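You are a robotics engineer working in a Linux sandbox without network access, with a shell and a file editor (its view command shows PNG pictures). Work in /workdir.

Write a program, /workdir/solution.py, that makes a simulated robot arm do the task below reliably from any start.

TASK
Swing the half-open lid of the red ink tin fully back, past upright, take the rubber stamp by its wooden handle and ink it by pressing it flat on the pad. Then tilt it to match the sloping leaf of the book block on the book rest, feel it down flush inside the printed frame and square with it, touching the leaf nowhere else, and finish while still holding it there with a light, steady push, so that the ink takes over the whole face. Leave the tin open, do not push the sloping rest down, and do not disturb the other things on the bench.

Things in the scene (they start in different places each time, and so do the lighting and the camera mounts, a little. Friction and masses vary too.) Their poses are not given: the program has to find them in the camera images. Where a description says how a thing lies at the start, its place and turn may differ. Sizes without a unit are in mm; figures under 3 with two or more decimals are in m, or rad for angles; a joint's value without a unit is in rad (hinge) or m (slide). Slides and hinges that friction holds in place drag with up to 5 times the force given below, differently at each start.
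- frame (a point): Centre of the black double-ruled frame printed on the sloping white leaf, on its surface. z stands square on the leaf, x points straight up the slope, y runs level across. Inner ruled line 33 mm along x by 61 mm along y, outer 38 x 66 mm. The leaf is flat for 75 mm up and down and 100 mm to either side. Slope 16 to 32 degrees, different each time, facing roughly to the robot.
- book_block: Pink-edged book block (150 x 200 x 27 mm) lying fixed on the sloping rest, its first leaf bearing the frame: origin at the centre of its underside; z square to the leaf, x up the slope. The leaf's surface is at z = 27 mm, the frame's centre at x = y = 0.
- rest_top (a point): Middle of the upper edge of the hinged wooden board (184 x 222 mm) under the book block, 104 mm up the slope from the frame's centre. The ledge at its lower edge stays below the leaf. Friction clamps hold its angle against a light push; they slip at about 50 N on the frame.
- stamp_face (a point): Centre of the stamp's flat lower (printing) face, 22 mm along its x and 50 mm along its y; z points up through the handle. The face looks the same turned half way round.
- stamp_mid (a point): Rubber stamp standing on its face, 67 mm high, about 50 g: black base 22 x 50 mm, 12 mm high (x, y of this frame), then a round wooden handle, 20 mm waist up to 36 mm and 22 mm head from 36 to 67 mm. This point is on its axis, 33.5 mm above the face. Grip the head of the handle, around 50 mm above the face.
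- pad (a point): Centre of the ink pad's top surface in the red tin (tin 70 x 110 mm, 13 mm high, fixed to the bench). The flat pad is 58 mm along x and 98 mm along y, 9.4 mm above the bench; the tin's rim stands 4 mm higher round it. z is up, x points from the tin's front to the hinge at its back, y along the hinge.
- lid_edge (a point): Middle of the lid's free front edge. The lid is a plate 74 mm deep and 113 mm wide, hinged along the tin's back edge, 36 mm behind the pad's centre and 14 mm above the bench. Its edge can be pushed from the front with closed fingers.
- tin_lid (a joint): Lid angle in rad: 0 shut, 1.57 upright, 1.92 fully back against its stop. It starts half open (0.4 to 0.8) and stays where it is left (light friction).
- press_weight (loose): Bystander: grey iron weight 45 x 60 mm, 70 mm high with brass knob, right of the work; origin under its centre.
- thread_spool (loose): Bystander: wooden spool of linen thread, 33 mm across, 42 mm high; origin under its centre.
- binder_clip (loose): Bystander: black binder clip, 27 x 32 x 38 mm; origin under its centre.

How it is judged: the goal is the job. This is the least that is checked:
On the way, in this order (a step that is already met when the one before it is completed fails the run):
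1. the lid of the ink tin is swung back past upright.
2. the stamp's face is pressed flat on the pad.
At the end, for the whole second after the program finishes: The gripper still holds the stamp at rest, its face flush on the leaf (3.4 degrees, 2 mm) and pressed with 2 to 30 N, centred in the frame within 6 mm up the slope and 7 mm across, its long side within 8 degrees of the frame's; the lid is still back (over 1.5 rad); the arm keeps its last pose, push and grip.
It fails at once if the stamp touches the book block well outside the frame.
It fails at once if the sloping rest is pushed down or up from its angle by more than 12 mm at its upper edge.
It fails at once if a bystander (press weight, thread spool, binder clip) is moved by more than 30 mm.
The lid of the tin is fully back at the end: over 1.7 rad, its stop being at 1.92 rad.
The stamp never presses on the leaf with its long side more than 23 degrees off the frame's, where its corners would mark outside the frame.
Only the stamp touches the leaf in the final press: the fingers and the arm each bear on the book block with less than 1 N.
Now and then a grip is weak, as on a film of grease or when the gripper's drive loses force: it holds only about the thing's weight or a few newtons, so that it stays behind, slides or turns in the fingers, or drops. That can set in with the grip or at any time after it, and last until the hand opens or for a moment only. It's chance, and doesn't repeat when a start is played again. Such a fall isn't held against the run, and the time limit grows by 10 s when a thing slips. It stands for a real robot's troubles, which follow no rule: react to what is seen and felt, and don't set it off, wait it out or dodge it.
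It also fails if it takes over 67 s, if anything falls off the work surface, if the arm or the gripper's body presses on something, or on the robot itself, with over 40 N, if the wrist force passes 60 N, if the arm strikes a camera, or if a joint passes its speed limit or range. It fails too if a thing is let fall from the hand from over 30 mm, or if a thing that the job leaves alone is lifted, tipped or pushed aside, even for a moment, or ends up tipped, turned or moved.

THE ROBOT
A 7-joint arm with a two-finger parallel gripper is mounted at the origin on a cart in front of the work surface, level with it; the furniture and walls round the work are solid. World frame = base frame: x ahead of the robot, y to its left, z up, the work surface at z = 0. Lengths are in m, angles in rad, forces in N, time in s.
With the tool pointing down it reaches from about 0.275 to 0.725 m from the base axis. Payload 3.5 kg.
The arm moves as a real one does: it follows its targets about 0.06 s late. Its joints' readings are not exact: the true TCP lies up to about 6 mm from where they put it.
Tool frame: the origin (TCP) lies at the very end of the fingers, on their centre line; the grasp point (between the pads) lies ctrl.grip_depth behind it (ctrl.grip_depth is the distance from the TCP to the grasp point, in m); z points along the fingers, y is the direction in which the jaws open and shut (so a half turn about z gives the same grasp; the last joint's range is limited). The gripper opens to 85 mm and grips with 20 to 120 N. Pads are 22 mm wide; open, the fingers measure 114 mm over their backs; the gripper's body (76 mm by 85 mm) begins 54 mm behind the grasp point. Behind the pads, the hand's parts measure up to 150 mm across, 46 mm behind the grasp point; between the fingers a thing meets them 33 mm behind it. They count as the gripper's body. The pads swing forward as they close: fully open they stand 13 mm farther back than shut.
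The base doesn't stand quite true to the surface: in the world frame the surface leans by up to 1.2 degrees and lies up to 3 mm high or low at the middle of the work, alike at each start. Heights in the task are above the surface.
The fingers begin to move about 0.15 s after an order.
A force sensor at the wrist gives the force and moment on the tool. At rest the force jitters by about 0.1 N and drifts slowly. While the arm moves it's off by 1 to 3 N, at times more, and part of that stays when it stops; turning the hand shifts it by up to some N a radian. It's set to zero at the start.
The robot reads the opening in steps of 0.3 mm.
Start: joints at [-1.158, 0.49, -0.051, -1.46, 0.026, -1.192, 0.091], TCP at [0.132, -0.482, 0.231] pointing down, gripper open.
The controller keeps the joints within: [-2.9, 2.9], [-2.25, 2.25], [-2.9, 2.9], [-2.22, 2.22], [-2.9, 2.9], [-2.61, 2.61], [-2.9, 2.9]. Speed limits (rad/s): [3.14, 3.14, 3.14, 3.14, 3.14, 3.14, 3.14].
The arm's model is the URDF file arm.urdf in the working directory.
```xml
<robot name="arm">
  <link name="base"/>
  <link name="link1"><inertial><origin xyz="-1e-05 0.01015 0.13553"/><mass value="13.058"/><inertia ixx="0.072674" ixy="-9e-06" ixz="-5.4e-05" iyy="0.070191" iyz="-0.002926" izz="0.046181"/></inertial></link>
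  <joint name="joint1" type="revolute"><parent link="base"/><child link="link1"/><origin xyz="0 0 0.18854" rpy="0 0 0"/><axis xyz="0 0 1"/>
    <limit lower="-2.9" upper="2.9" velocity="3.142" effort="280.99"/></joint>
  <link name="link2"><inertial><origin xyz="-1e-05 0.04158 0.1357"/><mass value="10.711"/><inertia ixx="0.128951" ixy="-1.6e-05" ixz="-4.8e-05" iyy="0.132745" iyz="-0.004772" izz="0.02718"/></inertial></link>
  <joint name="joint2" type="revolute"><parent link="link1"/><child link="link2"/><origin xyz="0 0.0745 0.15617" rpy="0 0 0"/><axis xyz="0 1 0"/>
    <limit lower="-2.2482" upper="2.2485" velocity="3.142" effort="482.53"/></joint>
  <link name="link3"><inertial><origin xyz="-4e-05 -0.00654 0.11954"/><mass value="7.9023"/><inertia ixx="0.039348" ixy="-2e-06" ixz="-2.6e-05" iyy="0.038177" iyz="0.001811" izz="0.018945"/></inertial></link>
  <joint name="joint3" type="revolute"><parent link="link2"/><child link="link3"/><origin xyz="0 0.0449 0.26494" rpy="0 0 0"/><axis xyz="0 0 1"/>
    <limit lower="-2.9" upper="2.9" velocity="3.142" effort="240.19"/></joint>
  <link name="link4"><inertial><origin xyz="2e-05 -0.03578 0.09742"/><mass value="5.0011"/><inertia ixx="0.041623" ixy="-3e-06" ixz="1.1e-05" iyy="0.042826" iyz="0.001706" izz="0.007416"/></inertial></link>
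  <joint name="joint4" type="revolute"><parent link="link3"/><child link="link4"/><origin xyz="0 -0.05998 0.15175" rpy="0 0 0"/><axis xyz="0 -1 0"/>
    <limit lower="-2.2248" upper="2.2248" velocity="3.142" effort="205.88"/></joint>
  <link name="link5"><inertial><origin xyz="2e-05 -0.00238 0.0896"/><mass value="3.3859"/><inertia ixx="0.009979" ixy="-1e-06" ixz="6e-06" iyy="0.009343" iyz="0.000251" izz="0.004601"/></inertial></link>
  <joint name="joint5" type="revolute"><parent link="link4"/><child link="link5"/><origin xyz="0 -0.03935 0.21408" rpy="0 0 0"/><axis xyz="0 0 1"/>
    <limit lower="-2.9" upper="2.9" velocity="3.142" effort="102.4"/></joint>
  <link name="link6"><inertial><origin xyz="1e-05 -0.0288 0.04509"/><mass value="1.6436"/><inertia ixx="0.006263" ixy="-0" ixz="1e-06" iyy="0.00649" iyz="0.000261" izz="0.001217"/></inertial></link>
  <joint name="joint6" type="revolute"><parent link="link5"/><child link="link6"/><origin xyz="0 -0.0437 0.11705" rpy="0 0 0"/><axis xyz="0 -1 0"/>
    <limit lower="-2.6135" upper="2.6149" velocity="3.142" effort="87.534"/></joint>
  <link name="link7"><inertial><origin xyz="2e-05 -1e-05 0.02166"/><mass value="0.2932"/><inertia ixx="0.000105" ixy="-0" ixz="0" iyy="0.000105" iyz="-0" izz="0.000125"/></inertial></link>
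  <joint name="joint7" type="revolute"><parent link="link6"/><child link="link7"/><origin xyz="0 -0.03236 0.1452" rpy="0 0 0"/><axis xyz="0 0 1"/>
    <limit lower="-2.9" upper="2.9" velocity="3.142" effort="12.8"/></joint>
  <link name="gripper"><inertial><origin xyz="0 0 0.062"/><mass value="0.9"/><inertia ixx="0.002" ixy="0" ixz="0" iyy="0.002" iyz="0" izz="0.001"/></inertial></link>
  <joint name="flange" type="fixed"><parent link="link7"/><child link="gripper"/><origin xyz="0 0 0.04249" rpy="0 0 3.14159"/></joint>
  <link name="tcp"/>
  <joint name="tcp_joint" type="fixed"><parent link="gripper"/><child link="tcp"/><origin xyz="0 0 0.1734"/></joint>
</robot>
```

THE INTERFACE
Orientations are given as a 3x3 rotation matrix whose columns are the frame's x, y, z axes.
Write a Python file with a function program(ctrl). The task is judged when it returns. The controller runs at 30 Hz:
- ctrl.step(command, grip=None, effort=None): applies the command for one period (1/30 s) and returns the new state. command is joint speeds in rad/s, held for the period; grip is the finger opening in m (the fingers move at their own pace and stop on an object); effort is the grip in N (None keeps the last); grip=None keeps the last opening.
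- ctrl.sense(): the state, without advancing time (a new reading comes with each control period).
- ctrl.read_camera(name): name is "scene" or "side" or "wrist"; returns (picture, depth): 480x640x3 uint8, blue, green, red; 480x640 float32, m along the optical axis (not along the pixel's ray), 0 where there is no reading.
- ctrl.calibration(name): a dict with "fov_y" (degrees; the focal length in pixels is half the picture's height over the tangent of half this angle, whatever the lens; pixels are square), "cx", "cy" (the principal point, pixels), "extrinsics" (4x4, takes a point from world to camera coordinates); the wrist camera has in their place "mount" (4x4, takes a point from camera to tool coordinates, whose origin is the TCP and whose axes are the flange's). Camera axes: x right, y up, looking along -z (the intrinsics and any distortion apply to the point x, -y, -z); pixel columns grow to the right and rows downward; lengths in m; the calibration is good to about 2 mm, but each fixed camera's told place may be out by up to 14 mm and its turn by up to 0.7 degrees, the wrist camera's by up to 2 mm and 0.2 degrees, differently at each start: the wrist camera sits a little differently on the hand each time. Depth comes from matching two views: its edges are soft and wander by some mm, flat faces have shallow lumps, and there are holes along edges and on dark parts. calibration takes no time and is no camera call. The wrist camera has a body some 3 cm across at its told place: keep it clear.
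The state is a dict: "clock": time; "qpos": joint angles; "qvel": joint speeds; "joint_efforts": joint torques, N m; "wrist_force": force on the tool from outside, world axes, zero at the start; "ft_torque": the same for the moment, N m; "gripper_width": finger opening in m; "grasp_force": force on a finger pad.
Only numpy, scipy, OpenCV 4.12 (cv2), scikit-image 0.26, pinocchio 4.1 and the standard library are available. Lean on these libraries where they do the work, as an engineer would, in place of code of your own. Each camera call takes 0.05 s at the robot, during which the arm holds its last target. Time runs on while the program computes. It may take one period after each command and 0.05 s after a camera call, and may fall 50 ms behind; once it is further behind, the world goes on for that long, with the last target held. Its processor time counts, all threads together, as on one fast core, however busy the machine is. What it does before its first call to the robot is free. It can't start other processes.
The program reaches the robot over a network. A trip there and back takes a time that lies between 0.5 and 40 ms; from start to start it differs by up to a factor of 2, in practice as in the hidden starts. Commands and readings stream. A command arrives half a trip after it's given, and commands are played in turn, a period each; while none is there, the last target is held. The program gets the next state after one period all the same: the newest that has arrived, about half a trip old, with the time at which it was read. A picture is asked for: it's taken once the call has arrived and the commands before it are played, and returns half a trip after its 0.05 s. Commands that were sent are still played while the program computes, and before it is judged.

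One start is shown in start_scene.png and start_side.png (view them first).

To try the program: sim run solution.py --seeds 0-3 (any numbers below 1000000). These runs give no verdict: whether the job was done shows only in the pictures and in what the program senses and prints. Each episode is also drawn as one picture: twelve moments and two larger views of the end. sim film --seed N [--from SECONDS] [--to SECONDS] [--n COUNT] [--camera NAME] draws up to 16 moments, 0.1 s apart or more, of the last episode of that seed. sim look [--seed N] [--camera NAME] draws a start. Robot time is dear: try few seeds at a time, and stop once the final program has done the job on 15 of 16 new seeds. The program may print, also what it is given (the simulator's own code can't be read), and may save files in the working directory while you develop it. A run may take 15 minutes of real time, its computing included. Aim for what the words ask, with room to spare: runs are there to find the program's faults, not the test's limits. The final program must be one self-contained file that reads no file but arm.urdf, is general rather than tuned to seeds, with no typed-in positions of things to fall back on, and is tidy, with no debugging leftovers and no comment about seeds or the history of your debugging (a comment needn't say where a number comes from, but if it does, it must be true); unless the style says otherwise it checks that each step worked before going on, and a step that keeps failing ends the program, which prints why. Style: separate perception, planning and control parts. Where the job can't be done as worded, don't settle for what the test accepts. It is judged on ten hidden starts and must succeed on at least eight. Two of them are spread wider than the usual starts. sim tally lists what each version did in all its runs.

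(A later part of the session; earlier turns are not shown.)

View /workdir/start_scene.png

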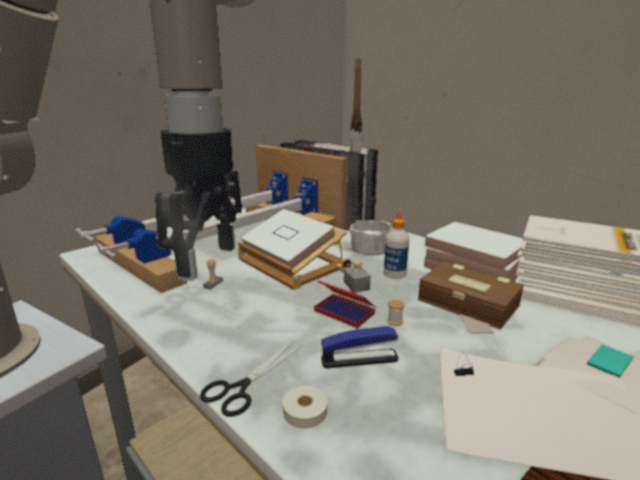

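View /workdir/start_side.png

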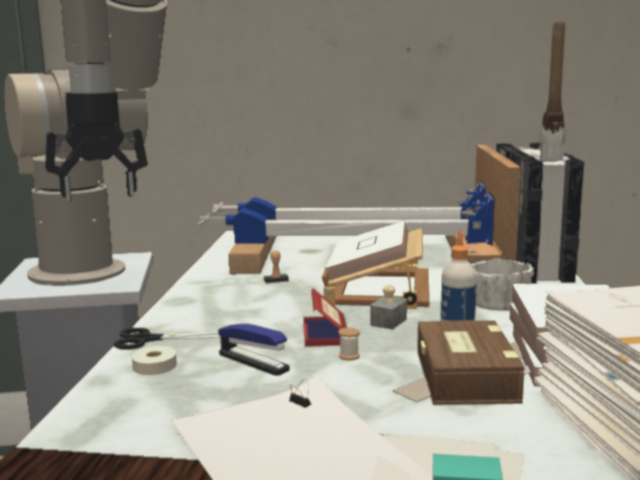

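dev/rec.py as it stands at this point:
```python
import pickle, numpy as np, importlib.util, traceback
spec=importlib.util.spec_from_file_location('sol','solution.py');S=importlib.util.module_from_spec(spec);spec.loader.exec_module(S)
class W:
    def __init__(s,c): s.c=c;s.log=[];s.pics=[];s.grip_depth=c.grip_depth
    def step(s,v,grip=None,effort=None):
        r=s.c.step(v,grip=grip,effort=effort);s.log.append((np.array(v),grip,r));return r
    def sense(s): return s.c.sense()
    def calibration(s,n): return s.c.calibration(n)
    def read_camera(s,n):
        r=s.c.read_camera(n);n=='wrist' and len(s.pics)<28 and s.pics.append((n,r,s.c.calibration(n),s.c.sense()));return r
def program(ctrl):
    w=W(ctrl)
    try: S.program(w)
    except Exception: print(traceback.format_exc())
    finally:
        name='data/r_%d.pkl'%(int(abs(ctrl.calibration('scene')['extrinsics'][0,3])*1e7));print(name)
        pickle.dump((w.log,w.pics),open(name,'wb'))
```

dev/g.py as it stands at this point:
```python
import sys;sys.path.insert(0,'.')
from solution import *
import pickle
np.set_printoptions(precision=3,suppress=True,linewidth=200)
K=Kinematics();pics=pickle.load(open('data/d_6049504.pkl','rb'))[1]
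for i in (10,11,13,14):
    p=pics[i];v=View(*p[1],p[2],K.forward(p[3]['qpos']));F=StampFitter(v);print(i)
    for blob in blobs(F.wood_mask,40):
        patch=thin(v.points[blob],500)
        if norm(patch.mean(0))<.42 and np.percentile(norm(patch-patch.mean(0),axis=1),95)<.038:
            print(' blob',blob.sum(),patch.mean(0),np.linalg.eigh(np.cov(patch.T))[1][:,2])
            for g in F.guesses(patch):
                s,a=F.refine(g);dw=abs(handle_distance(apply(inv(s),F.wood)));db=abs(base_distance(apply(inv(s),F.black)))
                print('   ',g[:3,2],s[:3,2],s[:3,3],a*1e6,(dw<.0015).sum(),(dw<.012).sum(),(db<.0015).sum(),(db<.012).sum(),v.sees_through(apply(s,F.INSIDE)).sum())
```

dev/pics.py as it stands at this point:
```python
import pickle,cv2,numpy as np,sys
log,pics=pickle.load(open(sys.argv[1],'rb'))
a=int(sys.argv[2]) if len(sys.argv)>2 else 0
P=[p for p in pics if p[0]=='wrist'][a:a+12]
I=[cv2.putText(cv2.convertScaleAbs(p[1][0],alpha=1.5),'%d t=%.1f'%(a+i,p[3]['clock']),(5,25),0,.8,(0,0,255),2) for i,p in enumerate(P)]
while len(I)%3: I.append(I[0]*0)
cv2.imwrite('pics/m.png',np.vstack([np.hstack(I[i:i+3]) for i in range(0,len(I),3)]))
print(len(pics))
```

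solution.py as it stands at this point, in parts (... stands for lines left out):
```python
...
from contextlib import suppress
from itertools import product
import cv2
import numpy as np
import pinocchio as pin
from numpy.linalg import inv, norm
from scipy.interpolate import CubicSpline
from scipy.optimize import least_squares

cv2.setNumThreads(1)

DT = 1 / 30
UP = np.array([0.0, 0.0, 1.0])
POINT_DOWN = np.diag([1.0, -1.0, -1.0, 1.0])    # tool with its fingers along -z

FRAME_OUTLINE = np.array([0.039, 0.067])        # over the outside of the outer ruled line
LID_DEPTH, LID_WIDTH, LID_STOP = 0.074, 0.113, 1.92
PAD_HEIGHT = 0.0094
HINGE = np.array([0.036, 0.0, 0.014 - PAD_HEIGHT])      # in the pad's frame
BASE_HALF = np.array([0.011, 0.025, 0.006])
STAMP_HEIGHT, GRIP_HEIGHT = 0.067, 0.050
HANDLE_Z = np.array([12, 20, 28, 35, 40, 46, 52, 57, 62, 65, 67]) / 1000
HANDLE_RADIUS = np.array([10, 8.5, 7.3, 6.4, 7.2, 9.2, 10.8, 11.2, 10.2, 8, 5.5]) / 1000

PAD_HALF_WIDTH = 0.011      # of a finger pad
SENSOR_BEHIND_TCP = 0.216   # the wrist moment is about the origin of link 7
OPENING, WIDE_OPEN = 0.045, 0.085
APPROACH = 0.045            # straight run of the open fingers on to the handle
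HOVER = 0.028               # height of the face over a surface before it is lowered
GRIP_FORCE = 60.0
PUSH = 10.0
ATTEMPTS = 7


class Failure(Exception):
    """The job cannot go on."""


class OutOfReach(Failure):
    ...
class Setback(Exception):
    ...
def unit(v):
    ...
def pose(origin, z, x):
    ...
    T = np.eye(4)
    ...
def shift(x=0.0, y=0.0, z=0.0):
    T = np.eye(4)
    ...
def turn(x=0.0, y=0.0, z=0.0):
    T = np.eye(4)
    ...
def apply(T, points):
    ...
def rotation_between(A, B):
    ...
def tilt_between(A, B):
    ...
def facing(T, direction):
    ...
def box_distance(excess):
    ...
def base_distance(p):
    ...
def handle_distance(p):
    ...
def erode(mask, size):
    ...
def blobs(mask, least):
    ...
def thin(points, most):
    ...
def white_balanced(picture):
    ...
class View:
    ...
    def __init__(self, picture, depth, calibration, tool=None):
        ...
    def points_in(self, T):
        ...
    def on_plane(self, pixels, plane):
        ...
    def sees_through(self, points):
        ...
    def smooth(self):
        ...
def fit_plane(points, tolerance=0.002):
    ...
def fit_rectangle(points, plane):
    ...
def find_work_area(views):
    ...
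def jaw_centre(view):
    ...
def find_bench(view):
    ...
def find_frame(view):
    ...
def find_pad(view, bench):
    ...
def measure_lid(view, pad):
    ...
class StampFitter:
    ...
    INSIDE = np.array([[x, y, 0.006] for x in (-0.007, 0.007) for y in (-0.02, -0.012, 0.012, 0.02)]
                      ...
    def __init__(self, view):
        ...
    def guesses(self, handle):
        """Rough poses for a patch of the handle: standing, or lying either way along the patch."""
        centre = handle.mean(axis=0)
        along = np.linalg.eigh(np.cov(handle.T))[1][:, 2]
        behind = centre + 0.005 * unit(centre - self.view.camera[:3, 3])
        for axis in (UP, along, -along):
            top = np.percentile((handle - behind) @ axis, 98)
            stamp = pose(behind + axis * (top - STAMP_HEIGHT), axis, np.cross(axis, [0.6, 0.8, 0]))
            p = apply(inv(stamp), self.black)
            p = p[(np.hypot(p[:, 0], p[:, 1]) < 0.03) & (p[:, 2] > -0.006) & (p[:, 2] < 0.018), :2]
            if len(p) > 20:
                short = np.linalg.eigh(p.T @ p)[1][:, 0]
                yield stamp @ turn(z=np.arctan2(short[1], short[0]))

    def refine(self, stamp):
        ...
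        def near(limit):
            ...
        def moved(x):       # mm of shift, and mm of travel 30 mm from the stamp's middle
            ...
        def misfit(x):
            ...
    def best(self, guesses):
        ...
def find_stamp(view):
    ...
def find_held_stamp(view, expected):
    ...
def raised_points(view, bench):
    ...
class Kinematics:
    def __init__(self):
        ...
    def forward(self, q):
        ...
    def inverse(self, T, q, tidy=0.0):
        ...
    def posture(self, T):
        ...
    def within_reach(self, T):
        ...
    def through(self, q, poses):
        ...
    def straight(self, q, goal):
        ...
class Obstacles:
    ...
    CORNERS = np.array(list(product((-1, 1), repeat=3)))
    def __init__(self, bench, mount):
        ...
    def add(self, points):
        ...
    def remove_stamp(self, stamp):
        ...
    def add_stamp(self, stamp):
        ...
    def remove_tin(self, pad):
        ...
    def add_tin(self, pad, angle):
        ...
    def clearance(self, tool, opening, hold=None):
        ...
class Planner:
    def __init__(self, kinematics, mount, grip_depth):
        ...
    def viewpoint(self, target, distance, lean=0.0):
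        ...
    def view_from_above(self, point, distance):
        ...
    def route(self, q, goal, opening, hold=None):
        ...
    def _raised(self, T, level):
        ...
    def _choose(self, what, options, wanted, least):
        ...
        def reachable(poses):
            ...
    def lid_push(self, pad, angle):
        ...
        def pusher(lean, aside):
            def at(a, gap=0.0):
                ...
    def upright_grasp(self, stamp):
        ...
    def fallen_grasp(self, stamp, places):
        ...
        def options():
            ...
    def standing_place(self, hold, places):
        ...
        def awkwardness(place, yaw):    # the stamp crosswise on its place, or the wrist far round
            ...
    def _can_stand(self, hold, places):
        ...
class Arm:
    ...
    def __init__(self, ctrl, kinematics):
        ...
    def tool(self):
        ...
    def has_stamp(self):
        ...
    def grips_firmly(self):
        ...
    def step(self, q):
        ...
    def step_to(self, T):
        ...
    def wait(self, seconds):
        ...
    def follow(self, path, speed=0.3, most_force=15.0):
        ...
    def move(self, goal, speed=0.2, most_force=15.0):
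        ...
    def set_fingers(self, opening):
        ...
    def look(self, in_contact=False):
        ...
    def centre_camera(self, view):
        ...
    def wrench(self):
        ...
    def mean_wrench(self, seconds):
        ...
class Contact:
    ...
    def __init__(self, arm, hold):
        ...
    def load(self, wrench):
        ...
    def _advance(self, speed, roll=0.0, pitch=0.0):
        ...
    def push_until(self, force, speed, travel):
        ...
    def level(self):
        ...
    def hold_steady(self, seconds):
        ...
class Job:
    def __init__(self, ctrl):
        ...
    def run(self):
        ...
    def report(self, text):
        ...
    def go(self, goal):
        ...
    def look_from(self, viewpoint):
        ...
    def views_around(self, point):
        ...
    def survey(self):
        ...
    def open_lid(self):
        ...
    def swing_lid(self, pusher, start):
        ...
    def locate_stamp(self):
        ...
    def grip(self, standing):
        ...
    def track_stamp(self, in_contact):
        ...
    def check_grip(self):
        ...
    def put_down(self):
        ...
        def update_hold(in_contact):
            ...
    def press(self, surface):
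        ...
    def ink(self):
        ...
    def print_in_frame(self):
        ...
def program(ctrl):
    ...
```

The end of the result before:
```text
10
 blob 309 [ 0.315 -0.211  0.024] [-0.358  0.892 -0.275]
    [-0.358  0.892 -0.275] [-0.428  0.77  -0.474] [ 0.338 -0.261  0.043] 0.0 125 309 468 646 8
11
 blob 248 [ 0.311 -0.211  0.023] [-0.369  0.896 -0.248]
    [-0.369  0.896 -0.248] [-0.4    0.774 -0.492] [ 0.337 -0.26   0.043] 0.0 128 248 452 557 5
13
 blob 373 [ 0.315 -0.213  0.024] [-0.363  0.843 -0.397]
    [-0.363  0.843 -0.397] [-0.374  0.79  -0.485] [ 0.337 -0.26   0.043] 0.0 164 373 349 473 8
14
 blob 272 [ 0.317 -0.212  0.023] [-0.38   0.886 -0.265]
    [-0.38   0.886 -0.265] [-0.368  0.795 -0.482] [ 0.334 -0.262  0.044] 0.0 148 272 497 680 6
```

```bash
cd /workdir; sed -i 's/for g in F.guesses(patch):/for g in [x@turn(z=a) for x in F.guesses(patch) for a in (0,.78,1.57,2.35)]:/; s/print(.   .,g\[:3,2\],s\[:3,2\]/print("   ",s[:3,1],s[:3,2]/' dev/g.py; python3 dev/g.py; python3 -c "
import pickle,cv2,numpy as np
p=pickle.load(open('data/d_6049504.pkl','rb'))[1]
a=p[13][1];b=p[10][1]
f=lambda x:cv2.resize(x,(500,500),interpolation=cv2.INTER_NEAREST)
g=lambda D:cv2.applyColorMap(np.clip((D-np.median(D)+.07)/.1*255,0,255).astype('uint8'),2)
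cv2.imwrite('pics/m.png',np.hstack([f(a[0][160:245,325:410]*1),f(g(a[1][160:245,325:410])),f(b[0][300:385,325:410])]))"
```

View /workdir/pics/m.png

```text
10
 blob 309 [ 0.315 -0.211  0.024] [-0.358  0.892 -0.275]
    [ 0.134 -0.465 -0.875] [-0.428  0.77  -0.474] [ 0.338 -0.261  0.043] 0.0 125 309 468 646 8
    [ 0.092 -0.48  -0.872] [-0.43   0.771 -0.47 ] [ 0.339 -0.261  0.042] 0.0 128 309 466 645 8
    [-0.13   0.461  0.878] [-0.429  0.772 -0.469] [ 0.339 -0.261  0.042] 0.0 127 309 465 645 8
    [-0.122  0.468  0.875] [-0.418  0.776 -0.473] [ 0.338 -0.261  0.043] 0.0 125 309 468 647 8
11
 blob 248 [ 0.311 -0.211  0.023] [-0.369  0.896 -0.248]
    [ 0.179 -0.46  -0.87 ] [-0.4    0.774 -0.492] [ 0.337 -0.26   0.043] 0.0 128 248 452 557 5
    [ 0.025 -0.525 -0.85 ] [-0.42   0.766 -0.486] [ 0.338 -0.26   0.042] 0.0 128 248 417 557 7
    [-0.166  0.465  0.87 ] [-0.402  0.774 -0.49 ] [ 0.337 -0.26   0.043] 0.0 129 248 453 557 5
    [-0.329  0.381  0.864] [-0.37   0.79  -0.489] [ 0.335 -0.261  0.043] 0.0 127 248 445 556 7
13
 blob 373 [ 0.315 -0.213  0.024] [-0.363  0.843 -0.397]
    [ 0.147 -0.466 -0.872] [-0.374  0.79  -0.485] [ 0.337 -0.26   0.043] 0.0 164 373 349 473 8
    [ 0.115 -0.48  -0.87 ] [-0.373  0.791 -0.485] [ 0.337 -0.26   0.043] 0.0 166 373 346 473 8
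    [-0.203  0.438  0.876] [-0.375  0.792 -0.482] [ 0.337 -0.26   0.043] 0.0 151 373 350 473 8
    [-0.144  0.464  0.874] [-0.373  0.792 -0.483] [ 0.337 -0.26   0.043] 0.0 166 373 349 473 8
14
 blob 272 [ 0.317 -0.212  0.023] [-0.38   0.886 -0.265]
    [ 0.177 -0.449 -0.876] [-0.368  0.795 -0.482] [ 0.334 -0.262  0.044] 0.0 148 272 497 680 6
    [ 0.184 -0.441 -0.879] [-0.367  0.799 -0.477] [ 0.334 -0.262  0.043] 0.0 150 272 493 680 6
    [ 0.191 -0.44  -0.878] [-0.372  0.795 -0.479] [ 0.335 -0.262  0.044] 0.0 144 272 502 680 6
    [-0.177  0.443  0.879] [-0.367  0.799 -0.476] [ 0.334 -0.262  0.043] 0.0 150 272 496 680 6
```

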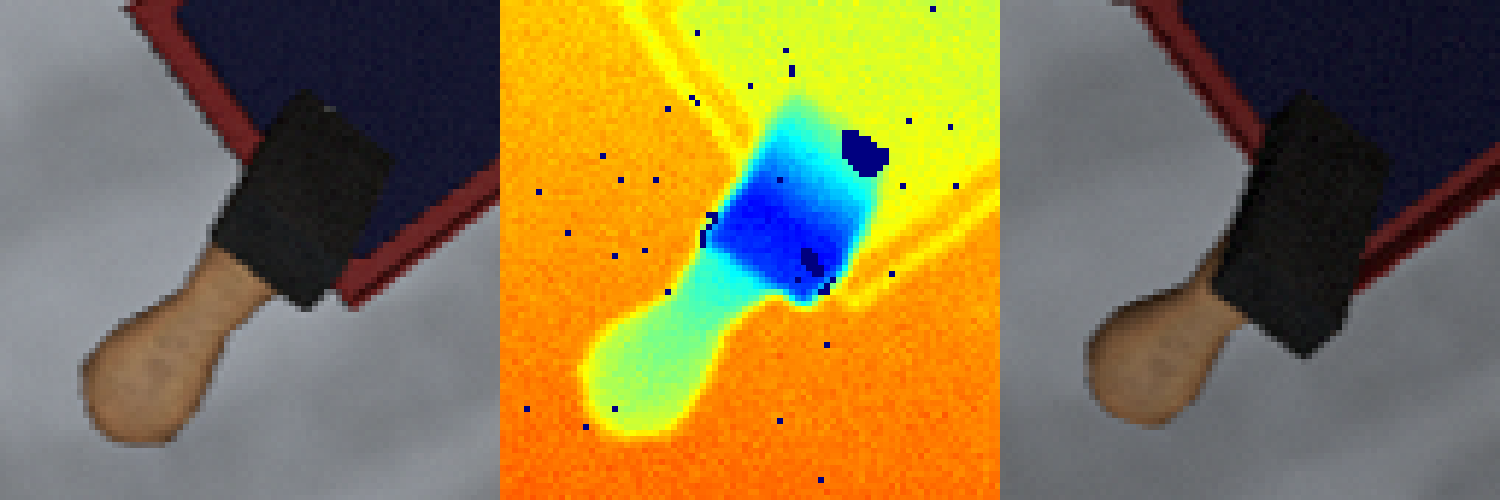

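```bash
cd /workdir; python3 - <<'E'
s=open('solution.py').read()
a="""        for axis in (UP, along, -along):
            top = np.percentile((handle - behind) @ axis, 98)
"""
assert a in s
s=s.replace(a,"""        for axis, unseen in [(UP, 0.0), *product((along, -along), (0.001, 0.008))]:
            top = np.percentile((handle - behind) @ axis, 98) + unseen
""")
open('solution.py','w').write(s)
E
python3 dev/fp.py; python3 dev/c.py data/d_*; awk 'length>115' solution.py; sed -n '/^class Arm/,$p' solution.py
```

```text
61
13 sv6.pkl 2 [ 0.341 -0.245  0.001] 1 127 358 wfrac 0.98 bfrac 0.96
14 d_6049504.pkl 10 [ 0.331 -0.252  0.038] 117 332 712 wfrac 0.92 bfrac 0.93
14 d_6049504.pkl 11 [ 0.329 -0.252  0.038] 118 262 607 wfrac 0.90 bfrac 0.93
14 d_6049504.pkl 13 [ 0.333 -0.251  0.038] 118 371 489 wfrac 0.92 bfrac 0.95
14 d_6049504.pkl 14 [ 0.331 -0.252  0.039] 118 352 886 wfrac 0.93 bfrac 0.94
14 d_6153973.pkl 0 [ 0.39  -0.271  0.001] 1 265 410 wfrac 0.85 bfrac 0.83
14 d_6153973.pkl 10 [ 0.316 -0.24   0.013] 90 548 638 wfrac 0.88 bfrac 0.90
14 d_6153973.pkl 11 [ 0.316 -0.24   0.013] 90 734 750 wfrac 0.99 bfrac 0.98
[ 0  0  0  0  0  0  0  0  0  0  9  1  4 16 31]
d_6032547.pkl [ 45.  -2.  97.  11.  13.  78.  93. 483. 443.  89.] [  57.    0.  100.   13.   14.  115.  100. 1070.  789.   99.] [(1, False), (2, False), (3, False)]
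d_6049504.pkl [ 25.  -1.  86.  12.  14. 113. 100. 333. 308.  92.] [  46.    0.  100.   14.   15.  136.  100. 1152.  966.   99.] [(1, False), (12, False)]
d_6153973.pkl [ 41.  -2.  91.  11.  14. 100. 100. 265. 403.  84.] [  56.    1.  100.   14.   15.  117.  100. 1066.  755.   99.] [(3, False)]
class Arm:
    """Sends joint paths and contact moves to the robot and watches the force and the grip."""

    def __init__(self, ctrl, kinematics):
        self.ctrl, self.kin = ctrl, kinematics
        self.state = ctrl.sense()
        self.q = np.array(self.state["qpos"])       # the joints' target
        self.opening = self.state["gripper_width"]
        self.carrying = False
        self.readings_at_rest = 0
        self.calibration = dict(ctrl.calibration("wrist"))

    @property
    def tool(self):
        return self.kin.forward(self.q)

    @property
    def has_stamp(self):
        return self.carrying and self.state["gripper_width"] > 0.008

    @property
    def grips_firmly(self):
        return self.has_stamp and self.state["grasp_force"] > GRIP_FORCE / 2

    def step(self, q):
        speed = (q - self.q) / DT
        speed *= min(1, 2.4 / (np.abs(speed).max() + 1e-9))
        self.q = self.q + speed * DT
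        self.state = self.ctrl.step(speed, grip=self.opening, effort=GRIP_FORCE)

    def step_to(self, T):
        self.step(self.kin.inverse(T, self.q))

    def wait(self, seconds):
        for _ in range(round(seconds / DT)):
            self.step(self.q)

    def follow(self, path, speed=0.3, most_force=15.0):
        """Run along a joint path; brake if the hand meets something or loses the stamp."""
        tips = np.array([self.kin.forward(q)[:3, 3] for q in path])
        pieces = len(path) - 1
        seconds = 0.3 + max(norm(np.diff(tips, axis=0), axis=1).sum() / speed,
                            pieces * np.abs(np.diff(path, axis=0)).max() / 1.2)
        curve = CubicSpline(np.linspace(0, 1, len(path)), path)
        initial = norm(self.state["wrist_force"])
        t, pace, trouble = 0.0, 1.0, None
        while t < 1 and pace > 0.1:
            t = min(1.0, t + pace * DT / seconds)
            self.step(curve(t ** 3 * (10 - 15 * t + 6 * t * t)))
            if norm(self.state["wrist_force"]) > initial + most_force:
                raise Setback("the hand met something on its way")
            if self.carrying and not self.has_stamp:
                trouble, pace = "the stamp left the fingers", pace * 0.6
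        if trouble:
            raise Setback(trouble)

    def move(self, goal, speed=0.2, most_force=15.0):
        self.follow(self.kin.straight(self.q, goal), speed, most_force)

    def set_fingers(self, opening):
        """Open or shut the fingers and wait until they have stopped."""
        self.opening, self.carrying = opening, False
        self.wait(0.3)
        for _ in range(30):
            before = self.state["gripper_width"]
            self.wait(2 * DT)
            if abs(self.state["gripper_width"] - before) < 0.0005:
                break

    def look(self, in_contact=False):
        self.wait(0.2)
        picture, depth = self.ctrl.read_camera("wrist")
        self.state = self.ctrl.sense()
        if not in_contact:      # the target is only known from the readings, so average them
            self.readings_at_rest += 1
            self.q = self.q + (self.state["qpos"] - self.q) / self.readings_at_rest
        return View(picture, depth, self.calibration, self.kin.forward(self.state["qpos"]))

    def centre_camera(self, view):
        """Take out the sideways error of the camera's mount, so that the jaws shut evenly on a thing."""
        error = np.clip(jaw_centre(view), -0.003, 0.003)
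        self.calibration["mount"] = shift(y=-error) @ self.calibration["mount"]

    def wrench(self):
        return np.concatenate([self.state["wrist_force"], self.state["ft_torque"]])

    def mean_wrench(self, seconds):
        samples = []
        for _ in range(round(seconds / DT)):
            self.step(self.q)
            samples.append(self.wrench())
        return np.mean(samples, axis=0)


class Contact:
    """Feels the held stamp down on a surface. Made while the face hangs just above it."""

    def __init__(self, arm, hold):
        self.arm, self.hold = arm, hold
        self.face = arm.tool @ inv(hold)
        self.zero = arm.mean_wrench(0.3)

    def load(self, wrench):
        """The push on the face, and its centre as a share of the face's half width and length."""
        force, moment = np.split(wrench - self.zero, 2)
        tool = self.arm.kin.forward(self.arm.state["qpos"])
        lever = (tool @ inv(self.hold))[:3, 3] - apply(tool, -SENSOR_BEHIND_TCP * UP)
        mx, my, _ = self.face[:3, :3].T @ (moment - np.cross(lever, force))
        push = force @ self.face[:3, 2]
        return push, np.array([-my, mx]) / max(push, 2.0) / BASE_HALF[:2]

    def _advance(self, speed, roll=0.0, pitch=0.0):
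        self.face = self.face @ shift(z=-speed * DT) @ turn(roll * DT, pitch * DT)
        self.arm.step_to(self.face @ self.hold)
        if not self.arm.has_stamp:
            raise Setback("the stamp left the fingers")

    def push_until(self, force, speed, travel):
        """Go down until the face bears the force; False if it does not within the travel."""
        for _ in range(round(travel / speed / DT)):
            if self.load(self.arm.wrench())[0] >= force:
                return True
            self._advance(speed)
        return False

    def level(self):
        """Yield to the moment on the face until the push bears near its middle."""
        wrench = self.arm.mean_wrench(0.3)
        if np.abs(self.load(wrench)[1]).max() < 0.4:
            return
        self._advance(-0.0005 / DT)     # the arm lags behind its target, and catches up once it stirs
        for _ in range(round(2.5 / DT)):
            wrench += 0.25 * (self.arm.wrench() - wrench)
            push, centre = self.load(wrench)
            if push > PUSH / 2 and np.abs(centre).max() < 0.25:
                break
            pitch, roll = 0.015 * np.clip(2 * centre, -1, 1) * [-1, 1] * (push > PUSH / 3)
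            self._advance(np.clip(0.0003 * (PUSH - push), -0.002, 0.002), roll, pitch)

    def hold_steady(self, seconds):
        """Trim the push until it stays light and steady with the arm at rest; return it."""
        for _ in range(4):
            if not self.push_until(0.85 * PUSH, 0.002, 0.004):
                break
            for _ in range(30):
                if self.load(self.arm.wrench())[0] > 1.7 * PUSH:
                    self._advance(-0.002)
            self.arm.wait(0.15)
            first, last = (self.load(self.arm.mean_wrench(seconds / 2))[0] for _ in range(2))
            if 0.7 * PUSH < last < 2 * PUSH and abs(last - first) < 1:
                return last
        raise Setback("the stamp does not bear a steady push")


# --------------------------------------------------------------------------------------------------
# The job
# --------------------------------------------------------------------------------------------------

class Job:
    def __init__(self, ctrl):
        kinematics = Kinematics()
        self.ctrl = ctrl
        self.planner = Planner(kinematics, ctrl.calibration("wrist")["mount"], ctrl.grip_depth)
        self.obstacles = self.planner.obstacles
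        self.arm = Arm(ctrl, kinematics)
        self.bench = self.frame = self.pad = None
        self.stamp = None       # where the stamp last rested; None if it is lost
        self.home = None        # where it stood at first
        self.hold = None        # None while the hand is empty
        self.first_hold = None  # the hold just after gripping

    def run(self):
        self.survey()
        self.open_lid()
        for _ in range(ATTEMPTS):
            try:
                if self.hold is not None:
                    self.put_down()
                self.locate_stamp()
                standing = tilt_between(self.stamp, self.bench) < np.radians(5)
                self.grip(standing)
                if not standing:
                    self.report("picked up the fallen stamp, to stand it up again")
                    continue
                self.ink()
                self.print_in_frame()
                return
            except Setback as setback:
                self.report(f"{setback}; trying again")
        raise Failure(f"the stamp was not printed in {ATTEMPTS} attempts")

    def report(self, text):
        print(f"{self.arm.state['clock']:5.1f} s  {text}")

    def go(self, goal):
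        opening = max(self.arm.opening, self.arm.state["gripper_width"])
        for path in self.planner.route(self.arm.q, goal, opening, self.hold):
            self.arm.follow(path)

    def look_from(self, viewpoint):
        self.go(viewpoint)
        return self.arm.look()

    def views_around(self, point):
        """Wide views of the bench: over the point, then to each side of it, then nearer and farther."""
        self.arm.opening = WIDE_OPEN
        for angle, scale in ((0, 1), (-0.3, 1), (0.3, 1), (0, 0.7), (0, 1.25)):
            yield self.look_from(self.planner.view_from_above(scale * apply(turn(z=angle), point), 0.58))

    def survey(self):
        fixed = [View(*self.ctrl.read_camera(name), self.ctrl.calibration(name)) for name in ("scene", "side")]
        found = {"frame": None, "tin": None, "stamp": None}
        for view in self.views_around(find_work_area(fixed)):
            self.bench = self.obstacles.bench = find_bench(view)
            self.obstacles.add(raised_points(view, self.bench))
            seen = {"frame": find_frame(view), "tin": find_pad(view, self.bench), "stamp": find_stamp(view)}
            found.update((name, T) for name, T in seen.items() if T is not None)
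            missing = [name for name, T in found.items() if T is None]
            if not missing:
                break
        else:
            raise Failure("could not find the " + " and the ".join(missing))
        self.arm.centre_camera(view)
        self.pad, self.stamp = found["tin"], found["stamp"]
        self.home = pose(self.stamp[:3, 3], self.bench[:3, 2], self.pad[:3, 0])

        view = self.look_from(self.planner.viewpoint(found["frame"], 0.27))
        self.frame = find_frame(view)
        if self.frame is None:
            raise Failure("the frame is not there on a closer look")
        self.obstacles.add(raised_points(view, self.bench))
        self.report(f"found all; the leaf slopes {np.degrees(tilt_between(self.frame, self.bench)):.1f} degrees")

    def open_lid(self):
        arm = self.arm
        view = self.look_from(self.planner.viewpoint(self.pad @ shift(z=0.03), 0.28, lean=0.1))
        self.pad = find_pad(view, find_bench(view))
        if self.pad is None:
            raise Failure("the tin is not there on a closer look")
        self.obstacles.add(raised_points(view, self.bench))
        angle = measure_lid(view, self.pad) - 0.04      # its top was seen, which lies above the hinge
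        for _ in range(3):
            self.obstacles.remove_tin(self.pad)
            pusher = self.planner.lid_push(self.pad, angle)
            self.obstacles.add_tin(self.pad, angle)
            arm.opening = 0.0
            self.go(pusher(angle - 0.12, 0.012))
            try:
                self.swing_lid(pusher, angle - 0.12)
            except Setback as setback:
                self.report(f"{setback} while pushing the lid")
            arm.move(arm.tool @ shift(x=-0.025))
            arm.move(shift(z=max(0.02, 0.11 - arm.tool[2, 3])) @ arm.tool)
            arm.opening = OPENING
            view = self.look_from(self.planner.viewpoint(self.pad @ shift(0.02, 0, 0.03), 0.27, lean=0.35))
            angle = measure_lid(view, self.pad)
            self.obstacles.remove_tin(self.pad)
            self.obstacles.add_tin(self.pad, angle)
            self.report(f"the lid stands at {angle:.2f} rad")
            if angle > LID_STOP - 0.08:
                return
        raise Failure("the lid does not stay back")

    def swing_lid(self, pusher, start):
        """Carry the lid's edge round its arc, then feel for the stop."""
        arm, nearly = self.arm, LID_STOP - 0.08
        arm.move(pusher(start), speed=0.05)
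        arm.follow(arm.kin.through(arm.q, map(pusher, np.linspace(start, nearly, 16)[1:])), 0.06, 25.0)
        zero = arm.mean_wrench(0.2)[:3]
        for angle in np.arange(nearly, LID_STOP + 0.15, 0.005):
            arm.step_to(pusher(angle))
            if (zero - arm.state["wrist_force"]) @ self.pad[:3, 0] > 2.0:
                break
        arm.step_to(pusher(angle - 0.025))

    def locate_stamp(self):
        """Take a close look at the stamp; if it has been lost, search the bench for it first."""
        if self.stamp is None:
            middle = (self.pad[:3, 3] + self.frame[:3, 3] + self.home[:3, 3]) / 3 * [1, 1, 0]
            self.stamp = next((T for T in map(find_stamp, self.views_around(middle)) if T is not None), None)
            if self.stamp is None:
                raise Failure("the stamp cannot be found")
        self.arm.opening = OPENING
        view = self.look_from(self.planner.view_from_above(apply(self.stamp, STAMP_HEIGHT / 2 * UP), 0.27))
        self.obstacles.remove_stamp(self.stamp)
        self.obstacles.add(raised_points(view, self.bench))
        self.stamp = find_stamp(view)
        if self.stamp is None:
            raise Setback("the stamp is not where it was")

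    def grip(self, standing):
        """Take the stamp by the head of its handle, and check that it is firmly held."""
        arm = self.arm
        self.obstacles.remove_stamp(self.stamp)
        tool = (self.planner.upright_grasp(self.stamp) if standing
                else self.planner.fallen_grasp(self.stamp, (self.pad, self.home)))
        self.obstacles.add_stamp(self.stamp)
        self.go(tool @ shift(z=-APPROACH))
        stamp = StampFitter(arm.look()).best([self.stamp])
        if stamp is None:       # hidden by the fingers
            stamp = self.stamp
        correction = apply(stamp, GRIP_HEIGHT * UP) - apply(self.stamp, GRIP_HEIGHT * UP)
        tool = shift(*correction) @ tool
        arm.move(tool, speed=0.07, most_force=8.0)
        arm.wait(0.2)
        arm.set_fingers(0.0)
        arm.carrying = True
        self.obstacles.remove_stamp(self.stamp)
        self.stamp, self.hold = stamp, inv(stamp) @ tool
        if not standing:
            return
        self.track_stamp(in_contact=True)
        self.first_hold = self.hold
        self.check_grip()
        self.report("holding the stamp")

    def track_stamp(self, in_contact):
        """Measure how the stamp sits in the fingers, and return the pose of its face."""
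        view = self.arm.look(in_contact)
        stamp = find_held_stamp(view, view.tool @ inv(self.hold)) if self.arm.has_stamp else None
        if stamp is None:
            raise Setback("the stamp is not seen between the fingers")
        self.hold = inv(stamp) @ view.tool
        return stamp

    def check_grip(self):
        """Make sure that the grip is firm and that the stamp sits as it did when it was gripped."""
        head = GRIP_HEIGHT * UP
        slid = norm(apply(self.first_hold @ inv(self.hold), head) - head)
        turned = np.degrees(norm(rotation_between(self.first_hold, self.hold)))
        if slid > 0.003 or turned > 5:
            raise Setback(f"the stamp slipped by {1000 * slid:.0f} mm and {turned:.0f} degrees")
        if not self.arm.grips_firmly:
            raise Setback("the grip is weak")

    def put_down(self):
        """Stand the stamp up and let go of it, so that it can be gripped afresh."""
        arm = self.arm

        def update_hold(in_contact):
            with suppress(Setback):     # the fingers may hide the stamp: its last known hold must do
                self.track_stamp(in_contact)

        if arm.has_stamp:
            update_hold(in_contact=True)
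        face = arm.tool @ inv(self.hold)
        resting = tilt_between(face, self.bench) < np.radians(5) and any(
            norm(face[:3, 3] - T[:3, 3]) < 0.03 and apply(inv(T), face[:3, 3])[2] < 0.003
            for T in (self.pad, self.stamp) if T[2, 2] > 0.99)
        if arm.has_stamp and not resting:
            if norm(face[:3, 3] - self.frame[:3, 3]) < HOVER:
                arm.move(shift(*HOVER * self.frame[:3, 2]) @ arm.tool)
            face = self.planner.standing_place(self.hold, (self.pad, self.home))
            self.go(face @ shift(z=HOVER) @ self.hold)
            update_hold(in_contact=False)
            arm.move(face @ shift(z=0.005) @ self.hold, speed=0.08)
            Contact(arm, self.hold).push_until(1.5, 0.008, 0.009)
        if arm.has_stamp:
            self.stamp = face
            self.obstacles.add_stamp(face)
        elif norm(face[:3, 3] - self.stamp[:3, 3]) > 0.1:
            self.stamp = None       # it was dropped on the way, not left behind
        self.hold = None
        arm.set_fingers(OPENING)
        arm.move(arm.kin.within_reach(arm.tool @ shift(z=-APPROACH)))
        self.report("the hand is free again")

    def press(self, surface):
        """Bring the face over the surface, square with it, and feel it down until it is pushed on."""
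        face = max((surface, surface @ turn(z=np.pi)), key=lambda T: (T @ self.hold)[:3, 0] @ surface[:3, 3])
        self.go(face @ shift(z=HOVER) @ self.hold)
        self.track_stamp(in_contact=False)
        self.check_grip()
        self.arm.move(face @ shift(z=0.006) @ self.hold, speed=0.08, most_force=8.0)
        self.track_stamp(in_contact=False)
        self.check_grip()
        contact = Contact(self.arm, self.hold)
        if not contact.push_until(2.0, 0.006, 0.012):
            raise Setback("the stamp bears no push")
        self.arm.wait(0.15)
        if not contact.push_until(0.85 * PUSH, 0.002, 0.004):
            raise Setback("the stamp gives way under the push")
        contact.level()
        return contact

    def ink(self):
        push = self.press(self.pad).hold_steady(0.4)
        face = self.track_stamp(in_contact=True)
        self.check_grip()
        if tilt_between(face, self.pad) > np.radians(2.5) or apply(inv(self.pad), face[:3, 3])[2] > 0.003:
            raise Setback("the stamp does not lie flat on the pad")
        self.stamp = face
        self.report(f"inked with {push:.1f} N")

    def print_in_frame(self):
        contact = self.press(self.frame)
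        contact.hold_steady(0.7)
        face = facing(self.track_stamp(in_contact=True), self.frame[:3, 0])
        off, tilt = norm(apply(inv(self.frame), face[:3, 3])[:2]), np.degrees(tilt_between(self.frame, face))
        skew = np.degrees(abs(rotation_between(self.frame, face)[2]))
        if off > 0.0045 or tilt > 2.5 or skew > 5:
            raise Setback("the stamp does not sit true in the frame")
        push = contact.load(self.arm.mean_wrench(0.1))[0]
        if push < 0.6 * PUSH or not self.arm.grips_firmly:
            raise Setback("the push or the grip has faded")
        self.report(f"printing with {push:.1f} N: {1000 * off:.1f} mm off the frame's centre, "
                    f"{tilt:.1f} degrees off flush, {skew:.1f} degrees off square")


def program(ctrl):
    job = Job(ctrl)
    try:
        job.run()
    except (Failure, Setback) as reason:
        job.report(f"stopped: {reason}")
```

```bash
cd /workdir; python3 - <<'E'
s=open('solution.py').read()
def rep(a,b):
    global s
    assert s.count(a)==1,(s.count(a),a);s=s.replace(a,b)
rep("np.array([0.039, 0.067])  ","np.array([0.040, 0.068])  ")
rep("HANDLE_Z = np.array","# Outline of the turned handle: its radius at heights above the face.\nHANDLE_Z = np.array")
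rep("PUSH = 10.0\n","PUSH = 10.0                 # on the pad and on the leaf\n")
rep('''        for _ in range(ATTEMPTS):
            try:''','''        for _ in range(ATTEMPTS):       # after any setback the stamp is stood up and gripped afresh
            try:''')
open('solution.py','w').write(s)
E
md5sum solution.py; sim run solution.py --seeds 100-105
```

```text
e53e3e5ca725e789a56cbcc5752def0b  solution.py
seed 100: ran (63.83 s, 1.98 s of it while the program computed)
  peaks (forces smoothed over 0.04 s; joint_speed as a share of its limit): {'wrist_N': 21.51, 'joint_speed': 0.61}
  printed:
      4.1 s  found all; the leaf slopes 31.8 degrees
     12.2 s  the lid stands at 1.94 rad
     17.1 s  the grip is weak; trying again
     18.6 s  the hand is free again
     23.0 s  holding the stamp
     32.2 s  inked with 13.3 N
     35.9 s  the stamp slipped by 2 mm and 5 degrees; trying again
     41.7 s  the hand is free again
     46.4 s  holding the stamp
     54.4 s  inked with 9.8 N
     62.5 s  printing with 14.4 N: 0.6 mm off the frame's centre, 0.7 degrees off flush, 2.3 degrees off square
seed 101: ran (34.52 s, 1.08 s of it while the program computed)
  peaks (forces smoothed over 0.04 s; joint_speed as a share of its limit): {'wrist_N': 20.01, 'joint_speed': 0.58}
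  printed:
      4.0 s  found all; the leaf slopes 20.8 degrees
     12.1 s  the lid stands at 1.95 rad
     17.3 s  holding the stamp
     24.3 s  inked with 13.6 N
     33.2 s  printing with 8.9 N: 0.2 mm off the frame's centre, 0.0 degrees off flush, 0.1 degrees off square
seed 102: ran (33.6 s, 1.04 s of it while the program computed)
  peaks (forces smoothed over 0.04 s; joint_speed as a share of its limit): {'wrist_N': 20.41, 'joint_speed': 0.58}
  printed:
      3.8 s  found all; the leaf slopes 27.1 degrees
     11.4 s  the lid stands at 1.96 rad
     16.5 s  holding the stamp
     24.9 s  inked with 11.9 N
     32.3 s  printing with 12.0 N: 0.9 mm off the frame's centre, 0.2 degrees off flush, 0.1 degrees off square
seed 103: ran (49.0 s, 1.49 s of it while the program computed)
  peaks (forces smoothed over 0.04 s; joint_speed as a share of its limit): {'wrist_N': 20.48, 'joint_speed': 0.62}
  printed:
      3.5 s  found all; the leaf slopes 29.8 degrees
     11.4 s  the lid stands at 1.94 rad
     18.1 s  holding the stamp
     21.9 s  the stamp slipped by 0 mm and 6 degrees; trying again
     26.2 s  the hand is free again
     31.9 s  holding the stamp
     39.5 s  inked with 14.6 N
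     47.7 s  printing with 14.5 N: 0.5 mm off the frame's centre, 0.7 degrees off flush, 0.4 degrees off square
seed 104: ran (34.76 s, 1.11 s of it while the program computed)
  peaks (forces smoothed over 0.04 s; joint_speed as a share of its limit): {'wrist_N': 22.85, 'joint_speed': 0.55}
  printed:
      3.8 s  found all; the leaf slopes 22.1 degrees
     11.8 s  the lid stands at 1.93 rad
     16.8 s  holding the stamp
     26.1 s  inked with 9.1 N
     33.4 s  printing with 11.5 N: 1.3 mm off the frame's centre, 0.3 degrees off flush, 0.4 degrees off square
seed 105: ran (32.41 s, 1.09 s of it while the program computed)
  peaks (forces smoothed over 0.04 s; joint_speed as a share of its limit): {'wrist_N': 19.39, 'joint_speed': 0.52}
  printed:
      3.9 s  found all; the leaf slopes 22.4 degrees
     11.7 s  the lid stands at 1.93 rad
     16.4 s  holding the stamp
     22.8 s  inked with 19.7 N
     31.1 s  printing with 10.0 N: 0.3 mm off the frame's centre, 0.2 degrees off flush, 0.0 degrees off square
seed 100 drawn, picture: /workdir/pics/film_31_100.png
seed 101 drawn, picture: /workdir/pics/film_31_101.png
seed 102 drawn, picture: /workdir/pics/film_31_102.png
seed 103 drawn, picture: /workdir/pics/film_31_103.png
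seed 104 drawn, picture: /workdir/pics/film_31_104.png
seed 105 drawn, picture: /workdir/pics/film_31_105.png
6 run
```

```bash
cd /workdir; rm data/d_*; sim run dev/rec.py --seeds 100,103; cat > dev/h.py <<'E'
import sys;sys.path.insert(0,'.')
from solution import *
import pickle
np.set_printoptions(precision=1,suppress=True,linewidth=200)
K=Kinematics()
for f in sys.argv[1:]:
    print(f);g=None
    for i,p in enumerate(pickle.load(open(f,'rb'))[1]):
        if p[0]=='wrist' and .01<p[3]['gripper_width']<.025:
            v=View(*p[1],p[2],np.eye(4));N=inv(shift(z=.0313)@POINT_DOWN);s=find_held_stamp(v,N if g is None else g)
            if s is None: print(i,None);continue
            g=s;F=StampFitter(v);print(i,'%.1f'%p[3]['clock'],s[:3,3]*1e3,np.degrees(s[:2,2]),'spin %.1f'%np.degrees(np.arctan2(s[1,0],s[0,0])),(abs(base_distance(apply(inv(s),F.black)))<.0015).sum())
E
python3 dev/h.py $(ls -t data/r_* | head -2)
```

View /workdir/pics/film_31_100.png

```text
seed 100: ran (35.32 s, 1.02 s of it while the program computed)
  peaks (forces smoothed over 0.04 s; joint_speed as a share of its limit): {'wrist_N': 21.3, 'joint_speed': 0.58}
  printed:
      4.1 s  found all; the leaf slopes 31.7 degrees
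     12.2 s  the lid stands at 1.93 rad
     17.0 s  holding the stamp
     24.1 s  inked with 10.0 N
     34.0 s  printing with 13.7 N: 1.1 mm off the frame's centre, 0.9 degrees off flush, 0.4 degrees off square
    data/r_6133238.pkl
seed 103: ran (48.68 s, 1.54 s of it while the program computed)
  peaks (forces smoothed over 0.04 s; joint_speed as a share of its limit): {'wrist_N': 20.98, 'joint_speed': 0.62}
  printed:
      3.4 s  found all; the leaf slopes 29.8 degrees
     11.3 s  the lid stands at 1.94 rad
     18.1 s  holding the stamp
     26.2 s  the stamp slipped by 0 mm and 5 degrees; trying again
     27.7 s  the hand is free again
     32.6 s  holding the stamp
     39.2 s  inked with 9.3 N
     47.3 s  printing with 14.9 N: 0.3 mm off the frame's centre, 0.4 degrees off flush, 0.3 degrees off square
    data/r_6147219.pkl
seed 100 drawn, picture: /workdir/pics/film_33_100.png
seed 103 drawn, picture: /workdir/pics/film_33_103.png
2 run
data/r_6147219.pkl
6 18.1 [ 0.8  0.9 32. ] [-0.9 -0.5] spin -69.8 1544
7 21.8 [ 0.3  0.6 32. ] [-0.5 -0.3] spin -73.6 3577
8 22.8 [ 0.4  0.8 32. ] [-0.6 -0.3] spin -74.2 3608
9 26.2 [ 0.4  1.1 31.9] [-0.5 -0.6] spin -75.1 3627
10 26.6 [ 0.6  0.9 31.9] [-0.8 -0.2] spin -74.5 3637
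13 32.6 [ 0.1 -0.6 31.6] [-0.3  1.2] spin -1.1 4258
14 34.1 [ 0.2 -1.2 31.6] [-0.5  1.8] spin -1.0 4359
15 35.1 [ 0.2 -1.3 31.6] [-0.6  1.8] spin -0.8 4368
16 39.2 [ 0.3 -1.9 31.4] [-0.7  2.6] spin -1.1 4387
17 41.2 [-0.1 -1.2 31.6] [-0.3  1.7] spin -1.3 4196
18 42.2 [-0.  -1.5 31.6] [-0.3  2.2] spin -1.2 4250
19 47.1 [-0.5 -1.7 31.4] [0.  2.4] spin -1.0 4081
data/r_6133238.pkl
6 17.0 [-0.4 -1.1 31.9] [-0.2  0.8] spin 30.6 4002
7 20.0 [-0.2 -1.5 32. ] [-0.3  1.1] spin 31.0 4025
8 21.0 [-0.1 -1.7 32. ] [-0.5  1.2] spin 30.6 4079
9 24.1 [ 0.2 -2.2 31.8] [-0.8  1.9] spin 30.5 4144
10 27.0 [-0.5 -1.8 31.9] [-0.1  1.4] spin 31.0 3945
11 28.0 [-0.4 -1.9 32. ] [-0.3  1.5] spin 30.6 3940
12 33.8 [-0.3 -2.  31.7] [-0.3  1.7] spin 30.5 3940
```

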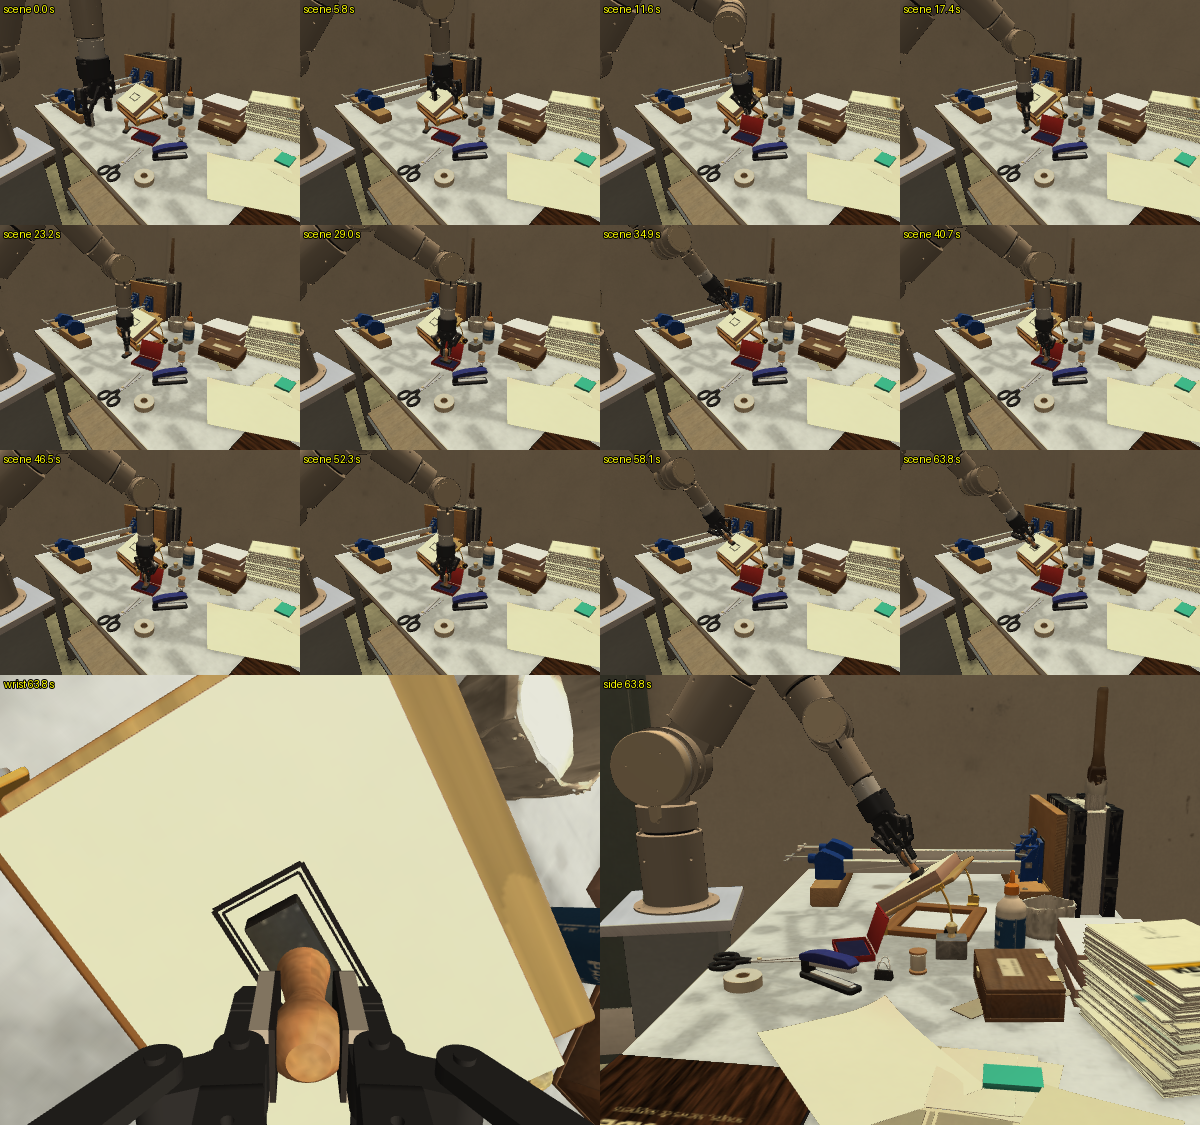

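```bash
cd /workdir; python3 - <<'E'
import sys;sys.path.insert(0,'.')
from solution import *
import pickle
P=pickle.load(open('data/r_6147219.pkl','rb'))[1];R=[]
for i in (6,7):
    p=P[i];v=View(*p[1],p[2],np.eye(4));c=(slice(200,400),slice(220,420));f=lambda x:cv2.resize(x[c],(500,500),interpolation=cv2.INTER_NEAREST)
    m=np.dstack([v.black*255,v.scenery*255,v.valid*255]).astype(np.uint8);R.append(np.hstack([f(cv2.convertScaleAbs(v.picture,alpha=1.6)),f(m),f(p[1][0])]))
    print(v.picture[275:285,310:330].reshape(-1,3).mean(0),p[1][0][275:285,310:330].reshape(-1,3).mean(0))
cv2.imwrite('pics/w.png',np.vstack(R))
E
python3 dev/pics.py data/r_6147219.pkl 4
```

View /workdir/pics/w.png

```text
[26.3   28.585 87.34 ] [ 40.43   42.34  125.485]
[44.92  44.125 44.635] [79.62  76.195 75.35 ]
20
```

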